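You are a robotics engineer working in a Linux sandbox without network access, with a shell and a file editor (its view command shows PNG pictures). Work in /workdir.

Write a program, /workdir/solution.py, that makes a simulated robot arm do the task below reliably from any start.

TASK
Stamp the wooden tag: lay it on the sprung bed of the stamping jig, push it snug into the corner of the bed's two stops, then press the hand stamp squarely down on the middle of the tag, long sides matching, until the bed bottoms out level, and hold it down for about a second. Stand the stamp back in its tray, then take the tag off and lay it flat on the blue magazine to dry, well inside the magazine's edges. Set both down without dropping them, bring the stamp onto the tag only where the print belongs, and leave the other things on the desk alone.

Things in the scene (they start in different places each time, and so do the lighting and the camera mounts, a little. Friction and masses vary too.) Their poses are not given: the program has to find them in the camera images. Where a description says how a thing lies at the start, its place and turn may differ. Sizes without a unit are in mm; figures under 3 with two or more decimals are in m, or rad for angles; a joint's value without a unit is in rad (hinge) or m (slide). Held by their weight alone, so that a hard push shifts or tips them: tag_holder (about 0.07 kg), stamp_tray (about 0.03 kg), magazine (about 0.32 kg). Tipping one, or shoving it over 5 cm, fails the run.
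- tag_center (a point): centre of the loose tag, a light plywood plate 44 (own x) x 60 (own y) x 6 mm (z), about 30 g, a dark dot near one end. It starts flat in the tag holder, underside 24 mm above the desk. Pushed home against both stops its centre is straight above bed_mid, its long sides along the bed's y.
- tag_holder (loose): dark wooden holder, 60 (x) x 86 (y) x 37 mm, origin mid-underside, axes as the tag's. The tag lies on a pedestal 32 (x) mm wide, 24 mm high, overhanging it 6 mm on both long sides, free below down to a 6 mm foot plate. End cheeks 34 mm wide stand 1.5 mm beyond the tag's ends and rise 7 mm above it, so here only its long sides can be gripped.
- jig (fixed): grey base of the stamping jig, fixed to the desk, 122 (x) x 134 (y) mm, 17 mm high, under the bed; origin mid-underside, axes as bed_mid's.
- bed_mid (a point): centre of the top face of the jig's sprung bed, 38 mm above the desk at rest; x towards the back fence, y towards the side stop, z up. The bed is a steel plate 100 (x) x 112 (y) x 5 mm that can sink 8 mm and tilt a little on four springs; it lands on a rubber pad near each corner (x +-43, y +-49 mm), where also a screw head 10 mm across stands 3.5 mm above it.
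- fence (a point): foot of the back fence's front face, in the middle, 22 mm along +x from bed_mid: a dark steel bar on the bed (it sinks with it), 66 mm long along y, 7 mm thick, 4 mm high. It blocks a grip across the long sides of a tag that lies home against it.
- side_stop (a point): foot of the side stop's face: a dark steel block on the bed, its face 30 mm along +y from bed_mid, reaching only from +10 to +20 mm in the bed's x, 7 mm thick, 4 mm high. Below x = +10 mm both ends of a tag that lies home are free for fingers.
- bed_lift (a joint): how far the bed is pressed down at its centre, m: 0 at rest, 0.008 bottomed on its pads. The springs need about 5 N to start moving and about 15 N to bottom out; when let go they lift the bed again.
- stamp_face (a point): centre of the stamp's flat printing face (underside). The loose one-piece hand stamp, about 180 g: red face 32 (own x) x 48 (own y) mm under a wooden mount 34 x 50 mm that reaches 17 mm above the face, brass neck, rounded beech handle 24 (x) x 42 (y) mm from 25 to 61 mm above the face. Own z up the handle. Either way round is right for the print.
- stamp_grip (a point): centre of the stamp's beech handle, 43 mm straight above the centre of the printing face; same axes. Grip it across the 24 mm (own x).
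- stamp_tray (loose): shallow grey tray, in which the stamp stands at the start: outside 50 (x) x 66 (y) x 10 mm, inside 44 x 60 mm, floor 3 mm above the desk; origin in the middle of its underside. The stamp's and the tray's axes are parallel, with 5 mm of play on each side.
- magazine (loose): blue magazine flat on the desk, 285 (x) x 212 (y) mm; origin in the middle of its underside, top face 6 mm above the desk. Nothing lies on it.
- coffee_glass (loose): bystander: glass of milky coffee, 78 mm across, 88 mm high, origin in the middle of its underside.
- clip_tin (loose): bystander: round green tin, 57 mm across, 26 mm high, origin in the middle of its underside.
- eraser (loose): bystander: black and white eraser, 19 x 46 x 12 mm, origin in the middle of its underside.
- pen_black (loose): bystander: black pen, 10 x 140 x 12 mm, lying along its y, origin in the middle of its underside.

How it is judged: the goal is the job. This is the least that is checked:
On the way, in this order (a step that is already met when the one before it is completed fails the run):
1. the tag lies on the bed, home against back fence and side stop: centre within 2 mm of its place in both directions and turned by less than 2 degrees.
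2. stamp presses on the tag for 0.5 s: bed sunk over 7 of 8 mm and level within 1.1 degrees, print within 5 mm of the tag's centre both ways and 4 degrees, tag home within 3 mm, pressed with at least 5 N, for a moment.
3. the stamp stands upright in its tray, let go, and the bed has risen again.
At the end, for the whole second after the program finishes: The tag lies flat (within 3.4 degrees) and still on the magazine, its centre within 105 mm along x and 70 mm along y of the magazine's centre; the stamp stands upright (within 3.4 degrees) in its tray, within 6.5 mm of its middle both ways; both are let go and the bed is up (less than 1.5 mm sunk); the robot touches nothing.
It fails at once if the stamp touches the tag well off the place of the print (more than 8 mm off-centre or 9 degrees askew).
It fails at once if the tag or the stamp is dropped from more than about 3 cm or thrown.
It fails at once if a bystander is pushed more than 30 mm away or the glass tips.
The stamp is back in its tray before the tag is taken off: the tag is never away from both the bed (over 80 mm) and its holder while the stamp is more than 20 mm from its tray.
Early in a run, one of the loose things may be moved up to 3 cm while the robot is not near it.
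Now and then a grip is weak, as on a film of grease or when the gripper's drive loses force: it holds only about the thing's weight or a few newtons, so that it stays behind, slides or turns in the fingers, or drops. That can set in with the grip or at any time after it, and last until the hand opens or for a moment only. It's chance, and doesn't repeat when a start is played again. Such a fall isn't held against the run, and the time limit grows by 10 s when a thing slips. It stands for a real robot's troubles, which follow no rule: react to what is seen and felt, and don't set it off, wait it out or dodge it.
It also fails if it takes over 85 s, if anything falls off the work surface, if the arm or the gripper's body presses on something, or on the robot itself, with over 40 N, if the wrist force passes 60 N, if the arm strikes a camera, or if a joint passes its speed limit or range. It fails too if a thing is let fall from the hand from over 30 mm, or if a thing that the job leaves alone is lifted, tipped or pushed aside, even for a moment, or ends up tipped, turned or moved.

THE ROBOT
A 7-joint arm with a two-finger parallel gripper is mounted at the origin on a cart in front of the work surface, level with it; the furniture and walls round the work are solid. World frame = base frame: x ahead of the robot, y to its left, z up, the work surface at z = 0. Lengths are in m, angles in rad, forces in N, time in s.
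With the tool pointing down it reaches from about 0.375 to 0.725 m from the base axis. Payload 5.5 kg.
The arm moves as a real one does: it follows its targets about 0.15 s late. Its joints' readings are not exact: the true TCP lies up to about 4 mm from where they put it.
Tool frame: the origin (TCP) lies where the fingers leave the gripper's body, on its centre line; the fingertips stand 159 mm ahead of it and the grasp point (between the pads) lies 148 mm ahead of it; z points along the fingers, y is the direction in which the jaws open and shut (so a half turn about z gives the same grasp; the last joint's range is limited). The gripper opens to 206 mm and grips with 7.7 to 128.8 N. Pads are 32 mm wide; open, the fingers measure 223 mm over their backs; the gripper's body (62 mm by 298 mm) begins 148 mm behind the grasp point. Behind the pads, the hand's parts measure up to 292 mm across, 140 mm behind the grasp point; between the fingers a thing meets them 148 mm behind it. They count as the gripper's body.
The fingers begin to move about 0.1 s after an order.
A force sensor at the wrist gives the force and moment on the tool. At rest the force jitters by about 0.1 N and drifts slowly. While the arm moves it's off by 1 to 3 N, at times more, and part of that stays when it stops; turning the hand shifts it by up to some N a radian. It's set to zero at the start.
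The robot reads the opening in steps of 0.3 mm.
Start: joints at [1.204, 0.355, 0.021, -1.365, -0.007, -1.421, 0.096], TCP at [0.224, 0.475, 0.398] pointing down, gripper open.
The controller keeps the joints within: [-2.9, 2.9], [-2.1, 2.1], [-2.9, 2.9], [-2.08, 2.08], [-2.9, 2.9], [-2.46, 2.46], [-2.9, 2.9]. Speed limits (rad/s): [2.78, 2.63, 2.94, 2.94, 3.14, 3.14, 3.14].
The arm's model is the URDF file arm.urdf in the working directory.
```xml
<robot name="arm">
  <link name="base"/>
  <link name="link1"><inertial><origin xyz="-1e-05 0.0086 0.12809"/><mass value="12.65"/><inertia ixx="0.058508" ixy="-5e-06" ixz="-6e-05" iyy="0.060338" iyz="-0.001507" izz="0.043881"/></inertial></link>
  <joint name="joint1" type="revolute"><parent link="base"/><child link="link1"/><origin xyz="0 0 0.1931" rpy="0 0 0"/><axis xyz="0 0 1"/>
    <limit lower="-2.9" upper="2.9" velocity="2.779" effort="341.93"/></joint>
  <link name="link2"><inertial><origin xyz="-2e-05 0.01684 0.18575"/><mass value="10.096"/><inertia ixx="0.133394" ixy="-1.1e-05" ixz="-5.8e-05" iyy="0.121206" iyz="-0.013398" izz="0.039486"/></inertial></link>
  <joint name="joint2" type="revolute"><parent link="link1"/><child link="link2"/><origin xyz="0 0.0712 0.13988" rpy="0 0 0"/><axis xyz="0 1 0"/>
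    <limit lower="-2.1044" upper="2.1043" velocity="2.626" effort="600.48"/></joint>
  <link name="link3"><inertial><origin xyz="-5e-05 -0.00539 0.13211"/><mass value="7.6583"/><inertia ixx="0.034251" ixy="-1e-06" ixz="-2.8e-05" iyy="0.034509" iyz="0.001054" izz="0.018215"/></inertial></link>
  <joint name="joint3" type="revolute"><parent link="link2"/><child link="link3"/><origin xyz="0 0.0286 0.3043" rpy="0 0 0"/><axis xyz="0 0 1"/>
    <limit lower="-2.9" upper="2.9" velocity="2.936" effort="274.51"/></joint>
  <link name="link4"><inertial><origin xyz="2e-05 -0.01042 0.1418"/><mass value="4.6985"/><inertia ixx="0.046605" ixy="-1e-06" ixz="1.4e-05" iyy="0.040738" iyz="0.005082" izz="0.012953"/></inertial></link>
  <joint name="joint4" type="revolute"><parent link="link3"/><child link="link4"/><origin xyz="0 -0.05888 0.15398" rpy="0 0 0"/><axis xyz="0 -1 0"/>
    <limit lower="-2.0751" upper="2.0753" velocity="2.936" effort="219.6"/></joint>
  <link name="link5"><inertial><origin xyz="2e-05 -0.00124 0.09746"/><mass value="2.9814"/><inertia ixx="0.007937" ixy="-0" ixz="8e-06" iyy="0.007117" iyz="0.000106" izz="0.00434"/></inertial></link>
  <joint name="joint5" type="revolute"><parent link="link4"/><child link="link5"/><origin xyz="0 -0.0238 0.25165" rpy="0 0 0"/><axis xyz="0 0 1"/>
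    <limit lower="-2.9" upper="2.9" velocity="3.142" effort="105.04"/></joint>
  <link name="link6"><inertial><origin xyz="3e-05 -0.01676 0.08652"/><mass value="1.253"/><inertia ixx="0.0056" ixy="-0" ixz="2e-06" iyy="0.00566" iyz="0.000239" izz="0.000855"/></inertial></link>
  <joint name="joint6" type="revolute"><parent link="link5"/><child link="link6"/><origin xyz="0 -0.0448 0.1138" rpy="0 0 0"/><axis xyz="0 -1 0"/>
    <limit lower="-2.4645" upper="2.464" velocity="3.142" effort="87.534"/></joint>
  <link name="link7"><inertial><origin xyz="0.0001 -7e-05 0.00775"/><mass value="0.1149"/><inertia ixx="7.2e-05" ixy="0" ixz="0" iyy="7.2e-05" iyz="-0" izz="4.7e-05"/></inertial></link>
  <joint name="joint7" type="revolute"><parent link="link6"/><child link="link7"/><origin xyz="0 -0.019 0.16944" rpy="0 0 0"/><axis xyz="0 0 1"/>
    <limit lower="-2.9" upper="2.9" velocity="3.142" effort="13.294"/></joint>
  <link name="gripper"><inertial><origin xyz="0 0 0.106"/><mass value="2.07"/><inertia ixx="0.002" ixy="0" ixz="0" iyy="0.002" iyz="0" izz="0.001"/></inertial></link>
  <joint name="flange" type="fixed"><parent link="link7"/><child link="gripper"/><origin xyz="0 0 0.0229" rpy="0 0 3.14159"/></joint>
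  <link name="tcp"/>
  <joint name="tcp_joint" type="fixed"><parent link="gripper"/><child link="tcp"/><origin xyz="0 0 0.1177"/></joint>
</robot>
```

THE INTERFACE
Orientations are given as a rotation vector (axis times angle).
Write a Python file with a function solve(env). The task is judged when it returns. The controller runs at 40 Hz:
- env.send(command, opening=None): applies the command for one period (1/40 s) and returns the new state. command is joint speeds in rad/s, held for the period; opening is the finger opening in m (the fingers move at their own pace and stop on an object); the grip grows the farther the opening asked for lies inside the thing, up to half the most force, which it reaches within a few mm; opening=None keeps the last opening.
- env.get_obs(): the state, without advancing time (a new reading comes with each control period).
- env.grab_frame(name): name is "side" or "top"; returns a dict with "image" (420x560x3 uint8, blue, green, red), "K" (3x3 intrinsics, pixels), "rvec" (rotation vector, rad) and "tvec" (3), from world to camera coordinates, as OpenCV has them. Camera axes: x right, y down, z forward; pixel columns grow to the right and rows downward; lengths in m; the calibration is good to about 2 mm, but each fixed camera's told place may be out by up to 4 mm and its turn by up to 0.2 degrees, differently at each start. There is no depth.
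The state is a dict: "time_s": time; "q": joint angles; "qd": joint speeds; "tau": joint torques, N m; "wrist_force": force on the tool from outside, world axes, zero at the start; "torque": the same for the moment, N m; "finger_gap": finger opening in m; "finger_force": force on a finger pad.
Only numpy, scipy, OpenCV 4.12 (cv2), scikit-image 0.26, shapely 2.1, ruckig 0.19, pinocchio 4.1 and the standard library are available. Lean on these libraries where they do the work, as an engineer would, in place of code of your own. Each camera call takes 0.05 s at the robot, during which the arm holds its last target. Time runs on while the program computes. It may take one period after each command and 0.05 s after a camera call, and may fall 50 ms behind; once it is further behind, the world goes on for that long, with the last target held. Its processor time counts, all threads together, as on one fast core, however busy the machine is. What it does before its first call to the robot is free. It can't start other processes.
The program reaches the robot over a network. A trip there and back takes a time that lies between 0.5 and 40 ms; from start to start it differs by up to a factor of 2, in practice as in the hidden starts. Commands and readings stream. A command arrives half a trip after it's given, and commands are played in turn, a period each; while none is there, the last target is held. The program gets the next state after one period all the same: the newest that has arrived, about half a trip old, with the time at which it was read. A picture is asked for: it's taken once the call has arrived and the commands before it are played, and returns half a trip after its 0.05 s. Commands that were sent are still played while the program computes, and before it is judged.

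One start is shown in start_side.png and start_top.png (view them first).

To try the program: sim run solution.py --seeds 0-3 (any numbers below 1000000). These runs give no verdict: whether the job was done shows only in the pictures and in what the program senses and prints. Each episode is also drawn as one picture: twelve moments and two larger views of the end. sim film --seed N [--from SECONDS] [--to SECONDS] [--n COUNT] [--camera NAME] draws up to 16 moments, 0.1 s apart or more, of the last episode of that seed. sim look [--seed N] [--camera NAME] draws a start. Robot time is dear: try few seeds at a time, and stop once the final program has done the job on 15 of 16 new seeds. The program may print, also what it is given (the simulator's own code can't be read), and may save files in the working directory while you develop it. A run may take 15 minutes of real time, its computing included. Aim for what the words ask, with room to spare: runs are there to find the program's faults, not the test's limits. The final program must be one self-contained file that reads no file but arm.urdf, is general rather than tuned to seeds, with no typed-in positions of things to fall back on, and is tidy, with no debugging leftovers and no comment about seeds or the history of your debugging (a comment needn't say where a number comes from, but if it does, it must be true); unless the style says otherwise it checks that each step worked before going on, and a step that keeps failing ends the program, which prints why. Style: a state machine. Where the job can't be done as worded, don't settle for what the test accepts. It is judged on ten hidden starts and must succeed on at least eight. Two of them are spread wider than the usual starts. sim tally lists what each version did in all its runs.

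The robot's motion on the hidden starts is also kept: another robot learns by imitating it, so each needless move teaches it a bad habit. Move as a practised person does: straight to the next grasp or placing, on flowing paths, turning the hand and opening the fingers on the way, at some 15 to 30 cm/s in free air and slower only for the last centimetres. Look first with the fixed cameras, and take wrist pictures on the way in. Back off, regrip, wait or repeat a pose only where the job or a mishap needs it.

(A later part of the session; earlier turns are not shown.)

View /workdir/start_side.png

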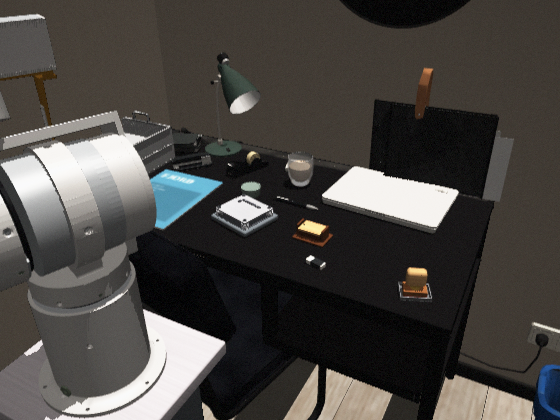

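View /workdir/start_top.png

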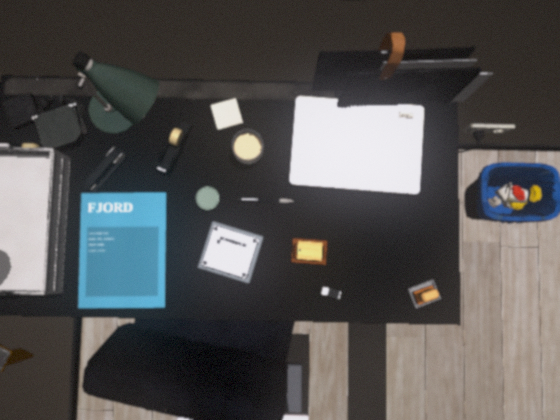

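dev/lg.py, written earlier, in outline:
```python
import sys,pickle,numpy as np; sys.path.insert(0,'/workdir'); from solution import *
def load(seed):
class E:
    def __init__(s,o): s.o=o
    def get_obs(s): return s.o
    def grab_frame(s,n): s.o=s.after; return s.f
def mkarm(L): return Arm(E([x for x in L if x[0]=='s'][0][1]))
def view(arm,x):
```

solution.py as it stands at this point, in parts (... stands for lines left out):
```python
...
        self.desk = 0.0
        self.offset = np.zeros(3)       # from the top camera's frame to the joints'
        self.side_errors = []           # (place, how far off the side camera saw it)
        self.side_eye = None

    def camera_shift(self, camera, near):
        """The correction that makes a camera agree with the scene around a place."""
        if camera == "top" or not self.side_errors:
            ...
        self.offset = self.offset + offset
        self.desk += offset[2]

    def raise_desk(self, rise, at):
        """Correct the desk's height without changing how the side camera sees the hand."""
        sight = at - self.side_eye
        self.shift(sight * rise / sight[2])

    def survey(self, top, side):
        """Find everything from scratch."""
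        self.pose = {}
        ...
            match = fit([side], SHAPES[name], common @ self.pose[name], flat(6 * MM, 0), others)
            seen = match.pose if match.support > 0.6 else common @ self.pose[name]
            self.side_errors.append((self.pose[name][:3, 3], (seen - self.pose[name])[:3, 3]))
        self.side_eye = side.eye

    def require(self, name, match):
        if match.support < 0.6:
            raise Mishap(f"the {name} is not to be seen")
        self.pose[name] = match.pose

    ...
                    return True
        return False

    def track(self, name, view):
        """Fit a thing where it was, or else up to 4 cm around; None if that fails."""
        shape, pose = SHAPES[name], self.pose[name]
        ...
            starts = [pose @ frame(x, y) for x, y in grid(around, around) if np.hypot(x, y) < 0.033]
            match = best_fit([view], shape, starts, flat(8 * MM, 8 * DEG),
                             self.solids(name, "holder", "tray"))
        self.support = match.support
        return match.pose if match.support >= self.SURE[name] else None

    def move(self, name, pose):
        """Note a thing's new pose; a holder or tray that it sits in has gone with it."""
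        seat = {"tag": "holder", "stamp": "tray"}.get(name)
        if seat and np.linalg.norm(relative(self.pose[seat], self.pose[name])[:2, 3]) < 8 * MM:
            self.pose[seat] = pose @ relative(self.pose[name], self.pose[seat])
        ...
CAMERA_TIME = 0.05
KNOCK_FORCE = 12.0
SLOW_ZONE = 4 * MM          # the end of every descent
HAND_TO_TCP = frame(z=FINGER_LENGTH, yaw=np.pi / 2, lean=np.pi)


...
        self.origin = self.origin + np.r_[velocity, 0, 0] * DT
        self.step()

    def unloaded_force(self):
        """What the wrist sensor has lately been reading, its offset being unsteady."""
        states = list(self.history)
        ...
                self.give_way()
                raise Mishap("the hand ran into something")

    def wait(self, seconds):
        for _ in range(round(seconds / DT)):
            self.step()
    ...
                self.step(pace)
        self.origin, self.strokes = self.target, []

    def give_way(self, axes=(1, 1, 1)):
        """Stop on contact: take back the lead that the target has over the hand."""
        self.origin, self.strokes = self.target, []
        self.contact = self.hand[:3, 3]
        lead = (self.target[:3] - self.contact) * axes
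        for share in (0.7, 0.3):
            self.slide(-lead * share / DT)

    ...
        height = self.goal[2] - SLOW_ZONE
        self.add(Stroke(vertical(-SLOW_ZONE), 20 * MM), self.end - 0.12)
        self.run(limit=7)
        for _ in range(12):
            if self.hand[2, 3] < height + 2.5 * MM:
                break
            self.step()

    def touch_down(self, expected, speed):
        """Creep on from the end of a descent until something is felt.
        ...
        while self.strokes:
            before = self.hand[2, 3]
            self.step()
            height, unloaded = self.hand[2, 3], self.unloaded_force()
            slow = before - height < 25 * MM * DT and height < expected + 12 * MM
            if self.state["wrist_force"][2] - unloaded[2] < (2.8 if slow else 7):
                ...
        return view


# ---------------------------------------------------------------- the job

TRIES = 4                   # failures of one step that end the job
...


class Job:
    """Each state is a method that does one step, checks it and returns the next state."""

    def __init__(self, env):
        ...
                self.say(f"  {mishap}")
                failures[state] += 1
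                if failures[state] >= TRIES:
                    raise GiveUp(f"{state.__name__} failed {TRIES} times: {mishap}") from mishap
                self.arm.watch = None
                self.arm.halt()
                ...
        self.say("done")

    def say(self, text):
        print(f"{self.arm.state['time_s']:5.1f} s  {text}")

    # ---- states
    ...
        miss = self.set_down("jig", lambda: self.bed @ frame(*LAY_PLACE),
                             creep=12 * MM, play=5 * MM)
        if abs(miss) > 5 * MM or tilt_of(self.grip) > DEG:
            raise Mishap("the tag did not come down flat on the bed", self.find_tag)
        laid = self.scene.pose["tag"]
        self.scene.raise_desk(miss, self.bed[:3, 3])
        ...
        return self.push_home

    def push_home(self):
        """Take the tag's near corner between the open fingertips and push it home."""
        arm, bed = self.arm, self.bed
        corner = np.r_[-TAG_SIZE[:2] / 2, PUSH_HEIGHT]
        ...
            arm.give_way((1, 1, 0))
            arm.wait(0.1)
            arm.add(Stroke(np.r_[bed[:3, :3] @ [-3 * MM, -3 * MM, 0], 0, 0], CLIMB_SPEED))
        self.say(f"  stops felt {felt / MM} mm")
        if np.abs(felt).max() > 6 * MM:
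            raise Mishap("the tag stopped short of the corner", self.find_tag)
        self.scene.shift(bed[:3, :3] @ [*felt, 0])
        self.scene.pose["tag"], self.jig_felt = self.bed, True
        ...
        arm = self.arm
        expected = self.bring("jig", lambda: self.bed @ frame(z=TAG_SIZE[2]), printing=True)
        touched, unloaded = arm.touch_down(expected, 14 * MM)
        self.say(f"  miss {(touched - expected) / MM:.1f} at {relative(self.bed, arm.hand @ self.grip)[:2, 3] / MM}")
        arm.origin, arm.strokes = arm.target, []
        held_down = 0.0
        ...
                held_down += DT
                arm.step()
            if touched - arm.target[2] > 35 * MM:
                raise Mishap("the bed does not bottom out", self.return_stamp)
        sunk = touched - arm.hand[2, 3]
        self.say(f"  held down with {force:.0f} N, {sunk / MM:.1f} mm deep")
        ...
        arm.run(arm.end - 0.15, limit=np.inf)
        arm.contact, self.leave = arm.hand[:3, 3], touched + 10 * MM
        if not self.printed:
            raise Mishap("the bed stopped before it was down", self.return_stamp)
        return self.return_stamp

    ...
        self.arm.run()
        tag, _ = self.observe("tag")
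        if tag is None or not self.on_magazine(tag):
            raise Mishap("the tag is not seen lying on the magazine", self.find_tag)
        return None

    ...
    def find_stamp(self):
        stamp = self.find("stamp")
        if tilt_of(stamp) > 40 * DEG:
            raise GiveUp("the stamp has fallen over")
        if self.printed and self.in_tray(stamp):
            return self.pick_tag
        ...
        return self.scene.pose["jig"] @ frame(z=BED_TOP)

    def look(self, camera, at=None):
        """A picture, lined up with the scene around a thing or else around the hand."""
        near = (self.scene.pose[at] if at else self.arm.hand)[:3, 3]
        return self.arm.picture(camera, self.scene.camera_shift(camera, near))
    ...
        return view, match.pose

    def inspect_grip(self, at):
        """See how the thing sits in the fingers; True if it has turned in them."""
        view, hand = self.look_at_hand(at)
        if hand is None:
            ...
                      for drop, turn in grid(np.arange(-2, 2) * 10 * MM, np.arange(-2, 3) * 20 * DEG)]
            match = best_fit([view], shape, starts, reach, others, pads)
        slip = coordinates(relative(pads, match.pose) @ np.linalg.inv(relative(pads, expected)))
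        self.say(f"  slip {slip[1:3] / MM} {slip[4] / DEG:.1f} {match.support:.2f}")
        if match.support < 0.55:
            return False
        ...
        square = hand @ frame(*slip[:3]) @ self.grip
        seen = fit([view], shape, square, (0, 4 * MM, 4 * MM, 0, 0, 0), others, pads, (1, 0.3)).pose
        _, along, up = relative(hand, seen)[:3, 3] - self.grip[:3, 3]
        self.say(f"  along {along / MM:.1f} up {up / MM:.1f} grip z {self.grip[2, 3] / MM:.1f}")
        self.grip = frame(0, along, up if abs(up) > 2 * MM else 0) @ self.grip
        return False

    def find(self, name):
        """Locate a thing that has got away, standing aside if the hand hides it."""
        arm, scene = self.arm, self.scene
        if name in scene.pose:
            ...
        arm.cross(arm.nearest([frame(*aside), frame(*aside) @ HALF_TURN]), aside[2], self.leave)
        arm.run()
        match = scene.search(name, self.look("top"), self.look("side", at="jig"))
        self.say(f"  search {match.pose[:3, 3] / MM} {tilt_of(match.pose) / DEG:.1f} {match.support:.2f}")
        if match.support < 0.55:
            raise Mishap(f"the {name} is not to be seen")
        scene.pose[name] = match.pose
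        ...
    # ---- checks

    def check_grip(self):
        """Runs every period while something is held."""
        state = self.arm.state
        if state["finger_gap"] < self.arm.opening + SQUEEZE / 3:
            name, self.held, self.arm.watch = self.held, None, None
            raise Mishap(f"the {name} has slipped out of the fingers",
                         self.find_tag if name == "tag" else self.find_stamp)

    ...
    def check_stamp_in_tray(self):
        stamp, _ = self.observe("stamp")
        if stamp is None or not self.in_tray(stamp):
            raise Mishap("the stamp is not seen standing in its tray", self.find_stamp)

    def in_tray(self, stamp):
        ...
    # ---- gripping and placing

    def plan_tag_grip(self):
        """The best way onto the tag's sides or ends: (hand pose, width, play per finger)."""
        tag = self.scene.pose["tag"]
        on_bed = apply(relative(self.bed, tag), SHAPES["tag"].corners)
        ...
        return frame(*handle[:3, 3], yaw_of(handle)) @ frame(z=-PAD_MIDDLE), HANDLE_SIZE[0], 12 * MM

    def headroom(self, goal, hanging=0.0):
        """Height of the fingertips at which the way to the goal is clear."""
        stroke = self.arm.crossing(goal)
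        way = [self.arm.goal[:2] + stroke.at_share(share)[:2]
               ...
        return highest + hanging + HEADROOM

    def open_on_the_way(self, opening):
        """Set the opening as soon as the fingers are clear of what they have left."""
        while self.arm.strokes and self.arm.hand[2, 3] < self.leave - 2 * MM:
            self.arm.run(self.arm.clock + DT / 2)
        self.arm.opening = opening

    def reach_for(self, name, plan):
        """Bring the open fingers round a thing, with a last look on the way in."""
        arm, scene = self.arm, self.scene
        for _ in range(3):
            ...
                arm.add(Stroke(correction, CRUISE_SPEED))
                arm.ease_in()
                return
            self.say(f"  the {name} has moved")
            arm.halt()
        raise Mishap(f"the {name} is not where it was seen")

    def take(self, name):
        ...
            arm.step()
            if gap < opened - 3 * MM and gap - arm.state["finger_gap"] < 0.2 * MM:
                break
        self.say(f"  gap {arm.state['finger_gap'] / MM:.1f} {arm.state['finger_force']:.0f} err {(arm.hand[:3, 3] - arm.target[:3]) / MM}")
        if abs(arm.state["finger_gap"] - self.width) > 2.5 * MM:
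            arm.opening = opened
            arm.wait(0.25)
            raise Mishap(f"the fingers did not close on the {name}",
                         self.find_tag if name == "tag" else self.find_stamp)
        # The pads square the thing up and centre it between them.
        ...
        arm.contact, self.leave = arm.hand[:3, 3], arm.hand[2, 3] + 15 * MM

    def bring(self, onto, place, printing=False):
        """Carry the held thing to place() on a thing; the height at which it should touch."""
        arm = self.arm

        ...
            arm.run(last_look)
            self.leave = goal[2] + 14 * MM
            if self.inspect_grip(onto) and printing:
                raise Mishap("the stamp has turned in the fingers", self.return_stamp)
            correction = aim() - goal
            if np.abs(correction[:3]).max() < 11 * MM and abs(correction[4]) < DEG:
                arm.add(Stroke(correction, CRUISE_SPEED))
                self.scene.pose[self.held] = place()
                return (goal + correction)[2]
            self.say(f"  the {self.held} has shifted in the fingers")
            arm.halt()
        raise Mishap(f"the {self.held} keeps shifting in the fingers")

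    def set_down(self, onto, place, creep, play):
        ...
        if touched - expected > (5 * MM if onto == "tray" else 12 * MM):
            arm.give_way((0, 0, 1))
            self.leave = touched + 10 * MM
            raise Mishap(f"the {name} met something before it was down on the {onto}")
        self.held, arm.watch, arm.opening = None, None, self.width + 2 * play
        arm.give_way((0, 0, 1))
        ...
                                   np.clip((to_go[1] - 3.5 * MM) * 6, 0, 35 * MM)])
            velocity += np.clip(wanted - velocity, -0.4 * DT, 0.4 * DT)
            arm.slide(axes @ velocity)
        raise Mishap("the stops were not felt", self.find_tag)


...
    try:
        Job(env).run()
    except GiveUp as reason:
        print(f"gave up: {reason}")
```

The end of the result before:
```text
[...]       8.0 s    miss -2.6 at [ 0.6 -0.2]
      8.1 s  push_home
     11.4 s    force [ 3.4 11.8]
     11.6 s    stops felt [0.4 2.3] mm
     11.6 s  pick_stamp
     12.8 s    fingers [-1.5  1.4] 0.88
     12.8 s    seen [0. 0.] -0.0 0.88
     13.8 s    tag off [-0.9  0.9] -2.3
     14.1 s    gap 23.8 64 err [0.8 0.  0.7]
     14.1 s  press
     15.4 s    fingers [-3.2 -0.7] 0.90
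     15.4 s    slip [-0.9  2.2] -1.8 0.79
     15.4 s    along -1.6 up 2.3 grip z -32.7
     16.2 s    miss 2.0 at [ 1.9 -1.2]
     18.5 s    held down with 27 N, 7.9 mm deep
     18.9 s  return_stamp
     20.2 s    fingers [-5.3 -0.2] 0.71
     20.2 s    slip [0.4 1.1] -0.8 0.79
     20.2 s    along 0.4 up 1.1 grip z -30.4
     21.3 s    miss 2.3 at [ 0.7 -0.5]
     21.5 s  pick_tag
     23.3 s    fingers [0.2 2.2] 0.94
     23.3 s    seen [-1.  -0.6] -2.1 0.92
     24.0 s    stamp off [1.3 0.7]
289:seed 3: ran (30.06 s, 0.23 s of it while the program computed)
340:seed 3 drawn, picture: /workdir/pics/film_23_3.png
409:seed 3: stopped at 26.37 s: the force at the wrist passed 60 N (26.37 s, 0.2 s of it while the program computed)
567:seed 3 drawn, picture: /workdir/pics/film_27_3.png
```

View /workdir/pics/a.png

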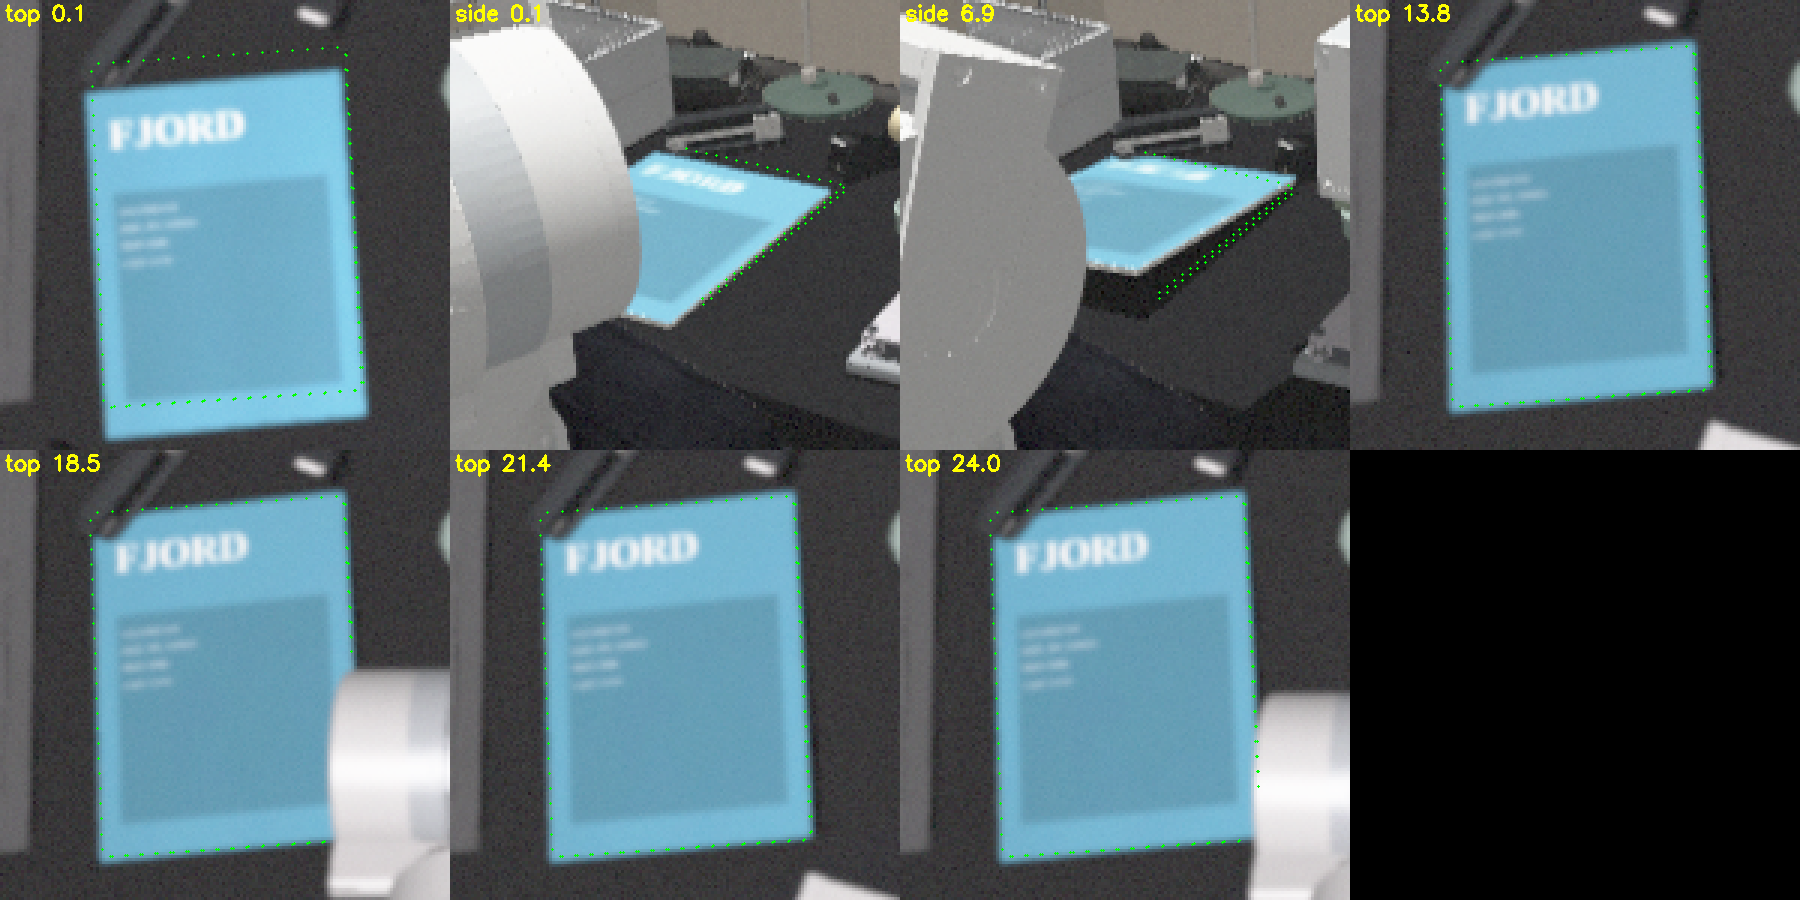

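```bash
cd /workdir && cp solution.py dev/v4.py && cat > dev/p4.py <<'E'
exec(open('dev/ed.py').read())

# ---- scene
rep('''        self.side_eye = None

    def camera_shift''','''        self.support = 0  #DBG

    def camera_shift''')
between('''    def raise_desk(self''','''    def survey(self, top''','')
rep('''        self.side_eye = side.eye
''','')
rep('''        self.support = match.support
''','''        self.support = match.support  #DBG
''')
rep('''    def track(self, name, view):''','''    def check_magazine_lies_flat(self, side):
        """Pushed against something, the magazine can ride up: note it if it has."""
        shape, pose, others = SHAPES["magazine"], self.pose["magazine"], self.solids("magazine")
        lying = fit([side], shape, pose, flat(15 * MM, 0), others, rounds=(1, 0.3))
        if lying.support > 0.75:
            return
        starts = []
        for about_x, about_y in 9 * DEG * np.vstack([np.eye(2), -np.eye(2)]):
            tilted = twisted(pose, (0, 0, 0, about_x, about_y, 0), pose)
            starts.append(frame(z=self.desk - apply(tilted, shape.corners)[:, 2].min()) @ tilted)
        tilted = best_fit([side], shape, starts, (0, 10 * MM, 12 * MM, 5 * DEG, 5 * DEG, 0), others)
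        if tilted.support > lying.support + 0.2 and tilt_of(tilted.pose) > 4 * DEG:
            self.pose["magazine"] = tilted.pose

    def track(self, name, view):''')
rep('''    def move(self, name, pose):
        """Note a thing's new pose; a holder or tray that it sits in has gone with it."""
''','''    def follow(self, name, pose):
        """Note a thing's pose if it has clearly moved; its holder or tray has gone with it."""
        if pose is None:
            return
        change = relative(self.pose[name], pose)
        if np.hypot(*change[:2, 3]) < 4 * MM and abs(yaw_of(change)) < 7 * DEG:
            return
''')

# ---- arm
rep('''HAND_TO_TCP = ''','''SENSOR_HEIGHT = 277 * MM    # of the force sensor above the fingertips
HAND_TO_TCP = ''')
between('''    def unloaded_force(self):''','''    def wait(self''','''    def unloaded(self, reading="wrist_force"):
        """What the wrist sensor has lately been reading, its offset being unsteady."""
        states = list(self.history)
        return np.median([state[reading] for state in states[:-4] or states], axis=0)

    def pressure_point(self, below):
        """Where a new load bears, in (x, y) from the fingertips, if it does so `below` them."""
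        force, torque = (self.state[reading] - self.unloaded(reading)
                         for reading in ("wrist_force", "torque"))
        moment = np.array([-torque[1], torque[0]]) - (SENSOR_HEIGHT + below) * force[:2]
        return moment / max(force[2], 1.0)

    def run(self, until=None, limit=KNOCK_FORCE):
        """Follow the strokes; running into something is a mishap."""
        until = self.end if until is None else until
        bearing = max(35.0, np.linalg.norm(self.state["wrist_force"]) + 5)
        while self.clock < until:
            self.step()
            force = np.linalg.norm(self.state["wrist_force"] - self.unloaded())
            if force > (limit if self.contact is None else max(limit, bearing)):
                self.give_way()
                raise Mishap("the hand ran into something")

    def wait_for(self, condition, seconds):
        for _ in range(round(seconds / DT)):
            if condition():
                break
            self.step()

''')
rep('''    def give_way(self, axes=(1, 1, 1)):
        """Stop on contact: take back the lead that the target has over the hand."""
        self.origin, self.strokes = self.target, []
        self.contact = self.hand[:3, 3]
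        lead = (self.target[:3] - self.contact) * axes
''','''    def give_way(self, axes=(1, 1, 1), lift=0.0):
        """Stop on contact: take back the lead that the target has over the hand."""
        self.origin, self.strokes = self.target, []
        self.contact = self.hand[:3, 3]
        lead = (self.target[:3] - self.contact) * axes - [0, 0, lift]
''')
rep('''        for _ in range(12):
            if self.hand[2, 3] < height + 2.5 * MM:
                break
            self.step()
''','''        self.wait_for(lambda: self.hand[2, 3] < height + 2.5 * MM, 0.3)
''')
rep("self.hand[2, 3], self.unloaded_force()","self.hand[2, 3], self.unloaded()")

# ---- job
s=s[:s.index('# ---------------------------------------------------------------- the job')]+open('dev/job.txt').read()
save()
E
cat > dev/job.txt <<'E'
# ---------------------------------------------------------------- the job

TRIES = 4                   # failures of one step that end the job
HEADROOM = 28 * MM          # between what is carried and what it passes over
LOW_CLUTTER = 30 * MM       # pen, eraser and tin are all lower than this
SQUEEZE = 6 * MM            # the opening is asked for this far inside the thing
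FIRM_GRIP = 30.0            # finger force; a sound grip has twice this
MOST_LEAN = 25 * DEG
HALF_TURN = frame(yaw=np.pi)

LAY_PLACE = (-18 * MM, -9 * MM)     # on the bed, with room for a finger before the fence
PUSH_GAP = 50 * MM          # the fingertips then push in line with fence and side stop
PUSH_HEIGHT = 2 * MM
PUSH_RUN_UP = 6 * MM
FENCE_FORCE = 4.0
STOP_FORCE = 5.0
SNUG_FORCE = 7.0
PRESS_FORCE = 21.0
PRESS_TIME = 1.1


class Job:
    """Each state is a method that does one step, checks it and returns the next state."""

    def __init__(self, env):
        self.arm = Arm(env)
        self.scene = Scene()
        self.held = None        # name of the thing in the hand
        self.grip = None        # its pose in the hand
        self.width = 0.0        # and its width between the fingers
        self.leave = 0.0        # height from which the hand is free to move sideways
        self.felt_offset = None     # the scene's offset as found by touching the jig's stops
        self.printed = False

    def run(self):
        failures = collections.Counter()
        state = self.survey
        while state:
            self.say(state.__name__)
            try:
                state = state()
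            except Mishap as mishap:
                self.say(f"  {mishap}")
                failures[state] += 1
                if failures[state] >= TRIES:
                    raise GiveUp(f"{state.__name__} failed {TRIES} times: {mishap}") from mishap
                self.arm.watch = None
                self.arm.halt()
                self.arm.watch = self.check_grip if self.held else None
                state = mishap.then or state
        self.say("done")

    def say(self, text):
        print(f"{self.arm.state['time_s']:5.1f} s  {text}")

    # ---- states

    def survey(self):
        self.scene.survey(self.look("top"), self.look("side"))
        return self.pick_tag

    def pick_tag(self):
        self.reach_for("tag", self.plan_tag_grip)
        if self.printed and not self.in_tray(self.observe("stamp")):
            raise Mishap("the stamp is not seen standing in its tray", self.find_stamp)
        self.take("tag")
        return self.set_out_tag if self.printed else self.lay_tag

    def lay_tag(self):
        early = self.land("jig", lambda: self.bed @ frame(*LAY_PLACE), 12 * MM)
        self.let_go(play=5 * MM)
        if abs(early) > 5 * MM or tilt_of(self.grip) > DEG:
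            raise Mishap("the tag did not come down flat on the bed", self.find_tag)
        self.scene.shift(np.array([0, 0, np.clip(early, -1.5 * MM, 1.5 * MM)]))
        return self.push_home

    def push_home(self):
        """Take the tag's near corner between the open fingertips and push it home."""
        arm, bed = self.arm, self.bed
        corner = np.r_[-TAG_SIZE[:2] / 2, PUSH_HEIGHT]
        pusher = frame(*corner, yaw=-np.pi / 4) @ frame(y=(PUSH_GAP - PAD_WIDTH) / 2)
        lies = apply(relative(bed, self.scene.pose["tag"]), SHAPES["tag"].corners)[:, :2].min(0)
        start = bed @ frame(*(lies - corner[:2] - PUSH_RUN_UP)) @ pusher
        goal = arm.nearest([start, start @ HALF_TURN])
        above = bed[2, 3] + TAG_SIZE[2] + 3 * MM
        near = np.hypot(*(goal - arm.goal)[:2]) < 60 * MM
        arm.cross(goal, above + 6 * MM if near else self.headroom(goal), self.leave)
        arm.descend(goal[2] + SLOW_ZONE, above)
        self.open_on_the_way(PUSH_GAP)
        self.leave = above
        arm.ease_in()

        try:
            felt = self.push_into_corner((bed @ pusher)[:3, 3])
        finally:
            # Opening lets go with no drag on the tag, unlike drawing the hand back.
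            arm.opening = PUSH_GAP + 12 * MM
            arm.give_way((1, 1, 0))
            self.scene.follow("stamp", self.observe("stamp"))
            arm.add(Stroke(np.r_[bed[:3, :3] @ [-3 * MM, -3 * MM, 0], 0, 0], CLIMB_SPEED))
        self.say(f"  stops felt {felt / MM} mm")  #DBG
        if np.abs(felt).max() > 6 * MM:
            raise Mishap("the tag stopped short of the corner", self.find_tag)
        self.scene.shift(bed[:3, :3] @ [*felt, 0])
        self.scene.pose["tag"], self.felt_offset = self.bed, self.scene.offset
        return self.pick_stamp

    def pick_stamp(self):
        self.reach_for("stamp", self.plan_stamp_grip)
        ready = not self.printed and self.is_home(self.observe("tag"))
        if not self.printed and not ready and self.in_tray(self.scene.pose["stamp"]):
            raise Mishap("the tag is not seen lying home", self.find_tag)
        self.take("stamp")
        return self.press if ready else self.return_stamp

    def press(self):
        arm = self.arm
        expected = self.bring("jig", lambda: self.bed @ frame(z=TAG_SIZE[2]), upright=True)
        touched, unloaded = arm.touch_down(expected, 14 * MM)
        self.say(f"  miss {(touched - expected) / MM:.1f} at {relative(self.bed, arm.hand @ self.grip)[:2, 3] / MM}")  #DBG
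        force = self.bear_down(unloaded, lowest=expected - 40 * MM)
        bottom = arm.hand[2, 3]
        self.say(f"  pressed with {force:.0f} N, {(touched - bottom) / MM:.1f} mm deep")
        self.printed = touched - bottom > BED_TRAVEL - 2 * MM
        self.refresh("tray")

        slid = expected - BED_TRAVEL - bottom > 4 * MM or arm.state["finger_force"] < FIRM_GRIP
        top = bottom + BED_TRAVEL + (1 if slid else 5) * MM
        arm.add(Stroke(vertical(top - arm.target[2]), 0.04))
        arm.run(arm.end - 0.15, limit=np.inf)
        arm.contact, self.leave = arm.hand[:3, 3], top + 5 * MM
        if slid:
            arm.wait(0.3)
            self.let_go(play=6 * MM)
            raise Mishap("the stamp has lost its hold in the fingers", self.pick_stamp)
        if not self.printed:
            raise Mishap("the bed stopped before it was down", self.return_stamp)
        return self.return_stamp

    def return_stamp(self):
        arm, scene = self.arm, self.scene
        early = self.land("tray", lambda: scene.pose["tray"] @ frame(z=TRAY_FLOOR), 7 * MM)
        self.let_go(play=10 * MM)
        if not self.printed:
            return self.find_tag
        scene.spot_magazine(self.look("top"))
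        scene.check_magazine_lies_flat(self.look("side", at="magazine"))
        return self.pick_tag

    def set_out_tag(self):
        # With the jaws along the magazine, the gripper's long body stays over free desk.
        across_ends = abs(self.grip[0, 1]) > 0.5
        magazine = self.scene.pose["magazine"]
        nearer = 25 * MM * np.sign(relative(magazine, self.bed)[0, 3])
        place = magazine @ frame(nearer, 0, MAGAZINE_TOP, 0 if across_ends else np.pi / 2)
        self.land("magazine", lambda: place, 7 * MM)
        self.let_go(play=10 * MM)
        return self.withdraw

    def withdraw(self):
        self.arm.add(Stroke(vertical(0.1), CLIMB_SPEED))
        self.arm.run()
        if tilt_of(self.scene.pose["magazine"]) > DEG:
            raise GiveUp("the tag is on the magazine, but the magazine does not lie flat")
        if not self.on_magazine(self.observe("tag")):
            raise Mishap("the tag is not seen lying on the magazine", self.find_tag)
        return None

    def find_tag(self):
        tag = self.find("tag")
        if self.printed:
            return None if self.on_magazine(tag) else self.pick_tag
        if self.felt_offset is not None and self.is_home(tag):
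            return self.pick_stamp
        on_bed = relative(self.bed, tag)
        x, y, z = on_bed[:3, 3] / MM
        pushable = (tilt_of(on_bed) < 3 * DEG and abs(wrap(yaw_of(on_bed), np.pi)) < 12 * DEG
                    and -30 < x < 2 and -14 < y < (2 if x > -8 else -4) and abs(z) < 2)
        return self.push_home if pushable else self.pick_tag

    def find_stamp(self):
        stamp = self.find("stamp")
        self.refresh("tray")
        if tilt_of(stamp) > 40 * DEG:
            raise GiveUp("the stamp has fallen over")
        if self.printed and self.in_tray(stamp):
            return self.pick_tag
        return self.pick_stamp

    # ---- looking

    @property
    def bed(self):
        return self.scene.pose["jig"] @ frame(z=BED_TOP)

    def look(self, camera, at=None):
        """A picture, lined up with the scene around a thing or else around the hand."""
        near = (self.scene.pose[at] if at else self.arm.hand)[:3, 3]
        return self.arm.picture(camera, self.scene.camera_shift(camera, near))

    def observe(self, name):
        """A thing's pose as the camera with the clearer view has it; None if unseen."""
        def clear(view):
            return view.share_seen(SHAPES[name], self.scene.pose[name])

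        views = [self.look("top")]
        if clear(views[0]) < 0.9:
            views.append(self.look("side", at=name))
        return self.scene.track(name, max(views, key=clear))

    def refresh(self, name):
        pose = self.observe(name)
        self.say(f"  {name} {None if pose is None else relative(self.scene.pose[name], pose)[:2, 3] / MM} {self.scene.support:.2f}")  #DBG
        if pose is not None:
            self.scene.pose[name] = pose

    def look_at_hand(self, at):
        """Line the scene up with the fingers near a thing.

        Returns the side picture and the hand's pose as it appears there (None if hidden).
        """
        scene, view = self.scene, self.look("side", at)
        shape, hand = view.robot[0]

        def holding(pose):
            return [(SHAPES[self.held], pose @ self.grip)] if self.held else []

        rough = fit([view.fingers_only()], shape, hand, flat(20 * MM, 0), holding(hand))
        seen, offset = None, scene.offset
        if rough.support > 0.55:
            seen = fit([view], shape, rough.pose, flat(6 * MM, 0), holding(rough.pose),
                       rounds=(1, 0.3), any_step=True).pose
            offset = offset - (seen - hand)[:3, 3]
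        self.say(f"  fingers {(offset - (scene.offset if self.felt_offset is None else self.felt_offset))[:2] / MM} {rough.support:.2f}")  #DBG
        if self.felt_offset is not None:
            # Touch is the better guide at the jig; away from it, touch and sight count alike.
            away = np.linalg.norm((scene.pose[at] - self.bed)[:2, 3]) > 80 * MM
            offset = self.felt_offset + 0.5 * away * (offset - self.felt_offset)
        change = offset - scene.offset
        scene.shift(change)
        view.eye = view.eye + change
        if seen is not None:
            seen = frame(*change) @ seen
            view.robot[0] = shape, seen
        return view, seen

    def inspect_grip(self, at):
        """See how the thing sits in the fingers; True if it has turned in them."""
        view, hand = self.look_at_hand(at)
        if hand is None:
            return False
        name, shape, expected = self.held, SHAPES[self.held], hand @ self.grip
        pads = hand @ frame(z=PAD_MIDDLE if name == "stamp" else TAG_SIZE[2] / 2)
        others = self.scene.solids(name)
        reach = (0, 10 * MM, 6 * MM, 12 * DEG, 0, 0)
        match = fit([view], shape, expected, reach, others, pads)
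        if match.support < self.scene.SURE[name]:
            slips = grid(np.arange(-2, 2) * 10 * MM, np.arange(-2, 3) * 20 * DEG)
            starts = [twisted(expected, (0, 0, drop, turn, 0, 0), pads) for drop, turn in slips]
            other = best_fit([view], shape, starts, reach, others, pads)
            match = other if other.support > match.support + 0.1 else match
        slip = coordinates(relative(pads, match.pose) @ np.linalg.inv(relative(pads, expected)))
        self.say(f"  slip {slip[1:3] / MM} {slip[4] / DEG:.1f} {match.support:.2f}")  #DBG
        if match.support < 0.55:
            return False
        if abs(slip[4]) > (4.5 if name == "stamp" else 9) * DEG:
            self.grip = relative(hand, match.pose)
            return True
        square = hand @ frame(*slip[:3]) @ self.grip
        seen = fit([view], shape, square, (0, 4 * MM, 4 * MM, 0, 0, 0), others, pads, (1, 0.3)).pose
        _, along, up = relative(hand, seen)[:3, 3] - self.grip[:3, 3]
        self.say(f"  along {along / MM:.1f} up {up / MM:.1f} grip z {self.grip[2, 3] / MM:.1f}")  #DBG
        # The height of the grip is known better than it can be seen, unless it has slipped.
        self.grip = frame(0, along, up if name == "stamp" and abs(up) > 3 * MM else 0) @ self.grip
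        return False

    def find(self, name):
        """Locate a thing that has got away, standing aside if the hand hides it."""
        arm, scene = self.arm, self.scene
        if name in scene.pose:
            pose = self.observe(name)
            if pose is not None and tilt_of(pose) < DEG:
                scene.pose[name] = pose
                return pose
        bearing = min(np.arctan2(arm.target[1], arm.target[0]) + 0.6, 1.15)
        aside = frame(0.5 * np.cos(bearing), 0.5 * np.sin(bearing), 0.17, arm.target[3])
        arm.cross(arm.nearest([aside, aside @ HALF_TURN]), aside[2, 3], self.leave)
        arm.run()
        match = scene.search(name, self.look("top"), self.look("side", at="jig"))
        self.say(f"  search {match.pose[:3, 3] / MM} {tilt_of(match.pose) / DEG:.1f} {match.support:.2f}")  #DBG
        if match.support < 0.55:
            raise Mishap(f"the {name} is not to be seen")
        scene.pose[name] = match.pose
        return match.pose

    # ---- checks

    def check_grip(self):
        """Runs every period while something is held."""
        state = self.arm.state
        if state["finger_gap"] < self.arm.opening + SQUEEZE / 3:
            name, self.held, self.arm.watch = self.held, None, None
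            raise Mishap(f"the {name} has slipped out of the fingers",
                         self.find_tag if name == "tag" else self.find_stamp)

    def is_home(self, tag):
        if tag is None:
            return False
        off = coordinates(relative(self.bed, tag))
        self.say(f"  tag off {off[:2] / MM} {wrap(off[3], np.pi) / DEG:.1f} {self.scene.support:.2f}")  #DBG
        return np.abs(off[:3]).max() < 2.3 * MM and abs(wrap(off[3], np.pi)) < 2.5 * DEG

    def in_tray(self, stamp):
        if stamp is None:
            return False
        off = relative(self.scene.pose["tray"] @ frame(z=TRAY_FLOOR), stamp)
        self.say(f"  stamp off {off[:2, 3] / MM} {self.scene.support:.2f}")  #DBG
        return np.abs(off[:2, 3]).max() < 6 * MM and off[2, 3] < 3 * MM and tilt_of(off) < 5 * DEG

    def on_magazine(self, tag):
        if tag is None:
            return False
        off = relative(self.scene.pose["magazine"], tag)
        self.say(f"  tag on magazine {off[:2, 3] / MM} {self.scene.support:.2f}")  #DBG
        return abs(off[0, 3]) < 50 * MM and abs(off[1, 3]) < 80 * MM

    # ---- gripping and placing

    def plan_tag_grip(self):
        """The best way onto the tag's sides or ends: (hand pose, width, play per finger)."""
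        tag = self.scene.pose["tag"]
        on_bed = apply(relative(self.bed, tag), SHAPES["tag"].corners)
        if np.abs(on_bed.max(0) - [22 * MM, 30 * MM, 6 * MM]).max() < 8 * MM:
            # Closing must move the tag off the side stop, never jam it against it.
            tag = frame(*self.bed[:3, 1] * -3.5 * MM) @ tag
        options = []
        for axis, aside, play in itertools.product((0, 1), (0, -10 * MM, 10 * MM),
                                                   (12 * MM, 7 * MM, 4 * MM)):
            jaws = tag @ frame(z=TAG_SIZE[2] / 2, yaw=axis * np.pi / 2) @ frame(y=aside)
            hand = frame(*jaws[:3, 3], yaw_of(jaws))
            across = TAG_SIZE[axis] / 2 + np.linspace(2 * MM, play + FINGER_THICKNESS + MM, 7)
            footprint = grid(np.r_[-across, across], np.linspace(-18.5, 18.5, 11) * MM, [0])
            floor = self.scene.heights(apply(hand, footprint), "tag").max()
            tips = max(hand[2, 3] - TAG_SIZE[2] / 2 - 2.2 * MM, floor + 0.7 * MM)
            overlap = min(hand[2, 3] + TAG_SIZE[2] / 2 - tips, 4.5 * MM)
            cost = (-overlap + 0.03 * abs(aside) - 0.05 * play + 0.2 * MM * axis
                    + 10 * MM * abs(jaws[2, 0]))
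            hand[2, 3] = tips
            options.append((cost, hand, TAG_SIZE[axis], play))
        return min(options, key=lambda option: option[0])[1:]

    def plan_stamp_grip(self):
        handle = self.scene.pose["stamp"] @ frame(z=HANDLE_MIDDLE)
        hand = frame(*handle[:3, 3], yaw_of(handle)) @ frame(z=-PAD_MIDDLE)
        return hand, HANDLE_SIZE[0], 12 * MM

    def headroom(self, goal, hanging=0.0):
        """Height of the fingertips at which the way to the goal is clear."""
        stroke = self.arm.crossing(goal)
        way = [self.arm.goal[:2] + stroke.at_share(share)[:2]
               for share in np.linspace(0, 1, 2 + int(stroke.length / 0.04))]
        swept = (np.array(way)[:, None] + grid(*[np.linspace(-0.05, 0.05, 6)] * 2)).reshape(-1, 2)
        highest = max(self.scene.heights(swept, self.held).max(), LOW_CLUTTER)
        return highest + hanging + HEADROOM

    def open_on_the_way(self, opening):
        """Set the opening as soon as the fingers are clear of what they have left."""
        while self.arm.strokes and self.arm.hand[2, 3] < self.leave - 2 * MM:
            self.arm.run(self.arm.clock + DT / 2)
        self.arm.opening = opening

    def reach_for(self, name, plan):
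        """Bring the open fingers round a thing, with a last look on the way in."""
        arm, scene = self.arm, self.scene
        for _ in range(3):
            hand, self.width, play = plan()
            goal = arm.nearest([hand, hand @ HALF_TURN])
            above = apply(scene.pose[name], SHAPES[name].corners)[:, 2].max() + 8 * MM
            way = goal - arm.goal
            if (np.hypot(*way[:2]) < 5 * MM and np.abs(way[3:]).max() < 5 * DEG
                    and arm.hand[2, 3] < above - 10 * MM and arm.opening > self.width):
                arm.add(Stroke(way, CLIMB_SPEED))       # the fingers are round it already
                arm.run()
                arm.wait(0.15)
                return
            arm.cross(goal, max(self.headroom(goal), above + 25 * MM), self.leave)
            last_look = arm.descend(goal[2] + SLOW_ZONE, above)
            self.open_on_the_way(self.width + 2 * play)
            self.leave = above
            arm.run(last_look)

            view, _ = self.look_at_hand(at=name)
            seen = scene.track(name, view)  #DBG
            if seen is not None: self.say(f"  seen {relative(scene.pose[name], seen)[:2, 3] / MM} {yaw_of(relative(scene.pose[name], seen)) / DEG:.1f} {scene.support:.2f}")  #DBG
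            scene.follow(name, scene.track(name, view))
            hand = plan()[0]
            correction = arm.nearest([hand, hand @ HALF_TURN]) - goal
            if np.linalg.norm(correction[:3]) < 11 * MM and abs(correction[3]) < 10 * DEG:
                arm.add(Stroke(correction, CRUISE_SPEED))
                arm.ease_in()
                return
            self.say(f"  the {name} has moved")
            arm.halt()
        raise Mishap(f"the {name} is not where it was seen")

    def take(self, name):
        """Close the fingers and check that the thing is firmly between them."""
        arm = self.arm
        opened, arm.opening = arm.opening, self.width - SQUEEZE
        for _ in range(30):
            gap = arm.state["finger_gap"]
            arm.step()
            if gap < opened - 3 * MM and gap - arm.state["finger_gap"] < 0.2 * MM:
                break
        arm.wait_for(lambda: arm.state["finger_force"] > FIRM_GRIP, 0.1)
        self.say(f"  gap {arm.state['finger_gap'] / MM:.1f} {arm.state['finger_force']:.0f} err {(arm.hand[:3, 3] - arm.target[:3]) / MM}")  #DBG
        missed = abs(arm.state["finger_gap"] - self.width) > 2.5 * MM
        if missed or arm.state["finger_force"] < FIRM_GRIP:
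            arm.opening = opened
            arm.wait(0.25)
            if not missed:
                raise Mishap(f"the grip on the {name} is weak")
            raise Mishap(f"the fingers did not close on the {name}",
                         self.find_tag if name == "tag" else self.find_stamp)
        # The pads square the thing up and centre it between them.
        grip = relative(arm.hand, self.scene.pose[name])
        axis = grip[:3, np.abs(grip[0, :3]).argmax()]
        turn = np.cross(axis * np.sign(axis[0]), [1, 0, 0])
        grip = twisted(grip, (0, 0, 0, *turn), frame(z=PAD_MIDDLE))
        grip[0, 3] -= apply(grip, SHAPES[name].middle)[0]
        self.held, self.grip, arm.watch = name, grip, self.check_grip
        arm.contact, self.leave = arm.hand[:3, 3], arm.hand[2, 3] + 15 * MM

    def aim(self, place):
        """The hand's coordinates at which the held thing, or a fingertip, touches a place."""
        place = frame(*place[:3, 3], yaw_of(place))
        goal = self.arm.nearest([place @ turn @ np.linalg.inv(self.grip)
                                 for turn in (frame(), HALF_TURN)])
        goal[4] = np.clip(goal[4], -MOST_LEAN, MOST_LEAN)
        thing = frame(0, 0, 0, *goal[3:]) @ self.grip
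        lowest = min(apply(thing, SHAPES[self.held].corners)[:, 2].min(),
                     -PAD_WIDTH / 2 * abs(np.sin(goal[4])))
        goal[:3] = place[:3, 3] - [*thing[:2, 3], lowest]
        return goal

    def bring(self, onto, place, upright=False):
        """Carry the held thing to place() on a thing; the height at which it should touch."""
        arm = self.arm
        for _ in range(3):
            goal = self.aim(place())
            arm.cross(goal, self.headroom(goal, hanging=goal[2] - place()[2, 3]), self.leave)
            # The jig's bed gives; the tray, its rim and the magazine do not.
            slow = {"jig": SLOW_ZONE, "tray": 10 * MM, "magazine": 7 * MM}[onto]
            slow += 60 * MM * tilt_of(place())
            last_look = arm.descend(goal[2] + slow, goal[2] + slow + 8 * MM)
            arm.run(last_look)
            self.leave = goal[2] + 14 * MM
            if self.inspect_grip(onto) and upright:
                raise Mishap("the stamp has turned in the fingers", self.return_stamp)
            correction = self.aim(place()) - goal
            if np.abs(correction[:3]).max() < 11 * MM and abs(correction[4]) < DEG:
                arm.add(Stroke(correction, CRUISE_SPEED))
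                self.scene.pose[self.held] = place()
                return (goal + correction)[2]
            self.say(f"  the {self.held} has shifted in the fingers")
            arm.halt()
        raise Mishap(f"the {self.held} keeps shifting in the fingers")

    def land(self, onto, place, speed):
        """Lower the held thing until it rests; how much too early it touched."""
        arm, name = self.arm, self.held
        expected = self.bring(onto, place)
        touched, unloaded = arm.touch_down(expected, speed)
        early = touched - expected
        # Fingertips that are opened while they bear on something hard jam against it.
        arm.give_way((0, 0, 1), lift=0 if onto == "jig" else 2 * MM)
        point = arm.pressure_point(below=touched - place()[2, 3])
        self.say(f"  miss {early / MM:.1f} at {relative(place(), arm.hand @ self.grip)[:2, 3] / MM} point {point @ place()[:2, :2] / MM}")  #DBG
        arm.wait_for(lambda: arm.state["wrist_force"][2] - unloaded[2] < 14, 0.3)
        self.leave = touched + 10 * MM
        if onto == "tray" and early > 2.2 * MM:
            # The stamp is on the rim, so the tray's middle lies away from where it bears.
            side = np.clip(point @ place()[:2, :2] / [17 * MM, 25 * MM], -1, 1)
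            self.scene.pose[onto] = self.scene.pose[onto] @ frame(*(-4 * MM * side))
            raise Mishap("the stamp has come down on the tray's rim")
        if early > 15 * MM:
            raise Mishap(f"the {name} met something before it was down on the {onto}")
        return early

    def let_go(self, play):
        arm, name = self.arm, self.held
        self.held, arm.watch, arm.opening = None, None, self.width + 2 * play
        self.scene.pose[name][:2, 3] = (arm.hand @ self.grip)[:2, 3]
        self.leave = apply(self.scene.pose[name], SHAPES[name].corners)[:, 2].max() + 3 * MM
        arm.wait_for(lambda: arm.state["finger_gap"] > self.width + MM, 0.5)

    def push_into_corner(self, home):
        """Push to the fence, along it to the side stop, and snug; where the hand ends."""
        arm = self.arm
        axes = self.bed[:3, :2]
        unloaded = np.median([state["wrist_force"] for state in list(arm.history)[-3:]], axis=0)
        velocity = np.zeros(2)
        at_fence = at_stop = False
        for _ in range(round(6 / DT)):
            load = unloaded - arm.state["wrist_force"]
            force = load @ axes
            at = (arm.hand[:3, 3] - home) @ axes
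            to_go = (home - arm.target[:3]) @ axes
            if at.max() > 10 * MM or np.abs(force).max() > 30:
                break
            if not at_fence and force[0] > FENCE_FORCE and at[0] > -8 * MM:
                at_fence, velocity[0] = True, 0.0
                arm.give_way((1, 1, 0))
            # Sliding along the fence takes up to as much force as pushes the tag against it.
            if at_fence and not at_stop and force[1] > STOP_FORCE + max(force[0], 0):
                at_stop, velocity[1] = True, 0.0
            if at_stop:
                wanted = 7 * MM * (force < (SNUG_FORCE, STOP_FORCE))
                if not wanted.any():
                    self.say(f"  force {force} {load[2]:.1f}")  #DBG
                    return at
            elif at_fence:
                wanted = np.array([5 * MM * (force[0] < FENCE_FORCE), 10 * MM])
            else:
                wanted = np.array([np.interp(to_go[0], (MM, 10 * MM), (10 * MM, 45 * MM)),
                                   np.clip((to_go[1] - 3.5 * MM) * 6, 0, 35 * MM)])
            velocity += np.clip(wanted - velocity, -0.4 * DT, 0.4 * DT)
            arm.slide(axes @ velocity)
        raise Mishap("the stops were not felt", self.find_tag)

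    def bear_down(self, unloaded, lowest):
        """Press until the force is well past what the springs need, and hold; that force."""
        arm = self.arm
        arm.origin, arm.strokes = arm.target, []
        held_down = 0.0
        while held_down < PRESS_TIME:
            force = arm.state["wrist_force"][2] - unloaded[2]
            if force < PRESS_FORCE - (3 if held_down else 0):
                held_down = 0.0
                arm.slide([0, 0, -np.interp(force, (7, 13), (14 * MM, 3 * MM))])
            else:
                held_down += DT
                arm.step()
            if arm.target[2] < lowest:
                raise Mishap("the bed does not bottom out", self.return_stamp)
        return force


def solve(env):
    cv2.setNumThreads(1)
    try:
        Job(env).run()
    except GiveUp as reason:
        print(f"gave up: {reason}")
E
python3 dev/p4.py && cd dev && python3 - <<'E'
from lg import *
import time
for seed in range(6):
    L=load(seed); arm=mkarm(L)
    for x in [x for x in L if x[0]=='f' and x[1]=='side' and x[5]]:
        v=view(arm,x); sc=Scene(); sc.pose={k:T.copy() for k,T in x[5].items()}
        if seed==3: sc.pose['magazine']=[x for x in L if x[0]=='f'][-1][5]['magazine']
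        if x[7]=='stamp':
            t=time.process_time()
            m=fit([v],SHAPES['magazine'],sc.pose['magazine'],flat(.015,0),sc.solids('magazine'),rounds=(1,.3))
            sc.check_magazine_lies_flat(v)
            print(seed,'%.1f'%x[3]['time_s'],'%.2f'%m.support,'%.1f'%(tilt_of(sc.pose['magazine'])/DEG),sc.pose['magazine'][:3,3]*1e3,'%.3f'%(time.process_time()-t))
E
```

```text
0 16.4 0.90 0.0 [534.5 274.8  -0.3] 0.006
0 21.9 0.91 0.0 [534.5 274.8  -0.3] 0.006
1 14.5 0.90 0.0 [549.1 225.6  -0.5] 0.006
1 19.6 0.96 0.0 [549.1 225.6  -0.5] 0.005
2 28.3 0.63 0.0 [533.  300.   -2.7] 0.025
2 33.0 0.89 0.0 [533.  300.   -2.7] 0.005
3 15.4 0.75 0.0 [570.5 289.6  -2.6] 0.005
3 20.2 0.68 8.3 [571.1 288.7  15.8] 0.024
4 34.7 0.96 0.0 [537.8 249.9  -3.1] 0.006
4 39.3 0.98 0.0 [537.8 249.9  -3.1] 0.005
4 42.3 0.98 0.0 [537.8 249.9  -3.1] 0.005
5 16.8 0.60 0.0 [535.9 297.1  -2.4] 0.026
5 23.7 0.52 0.0 [535.9 297.1  -2.4] 0.025
```

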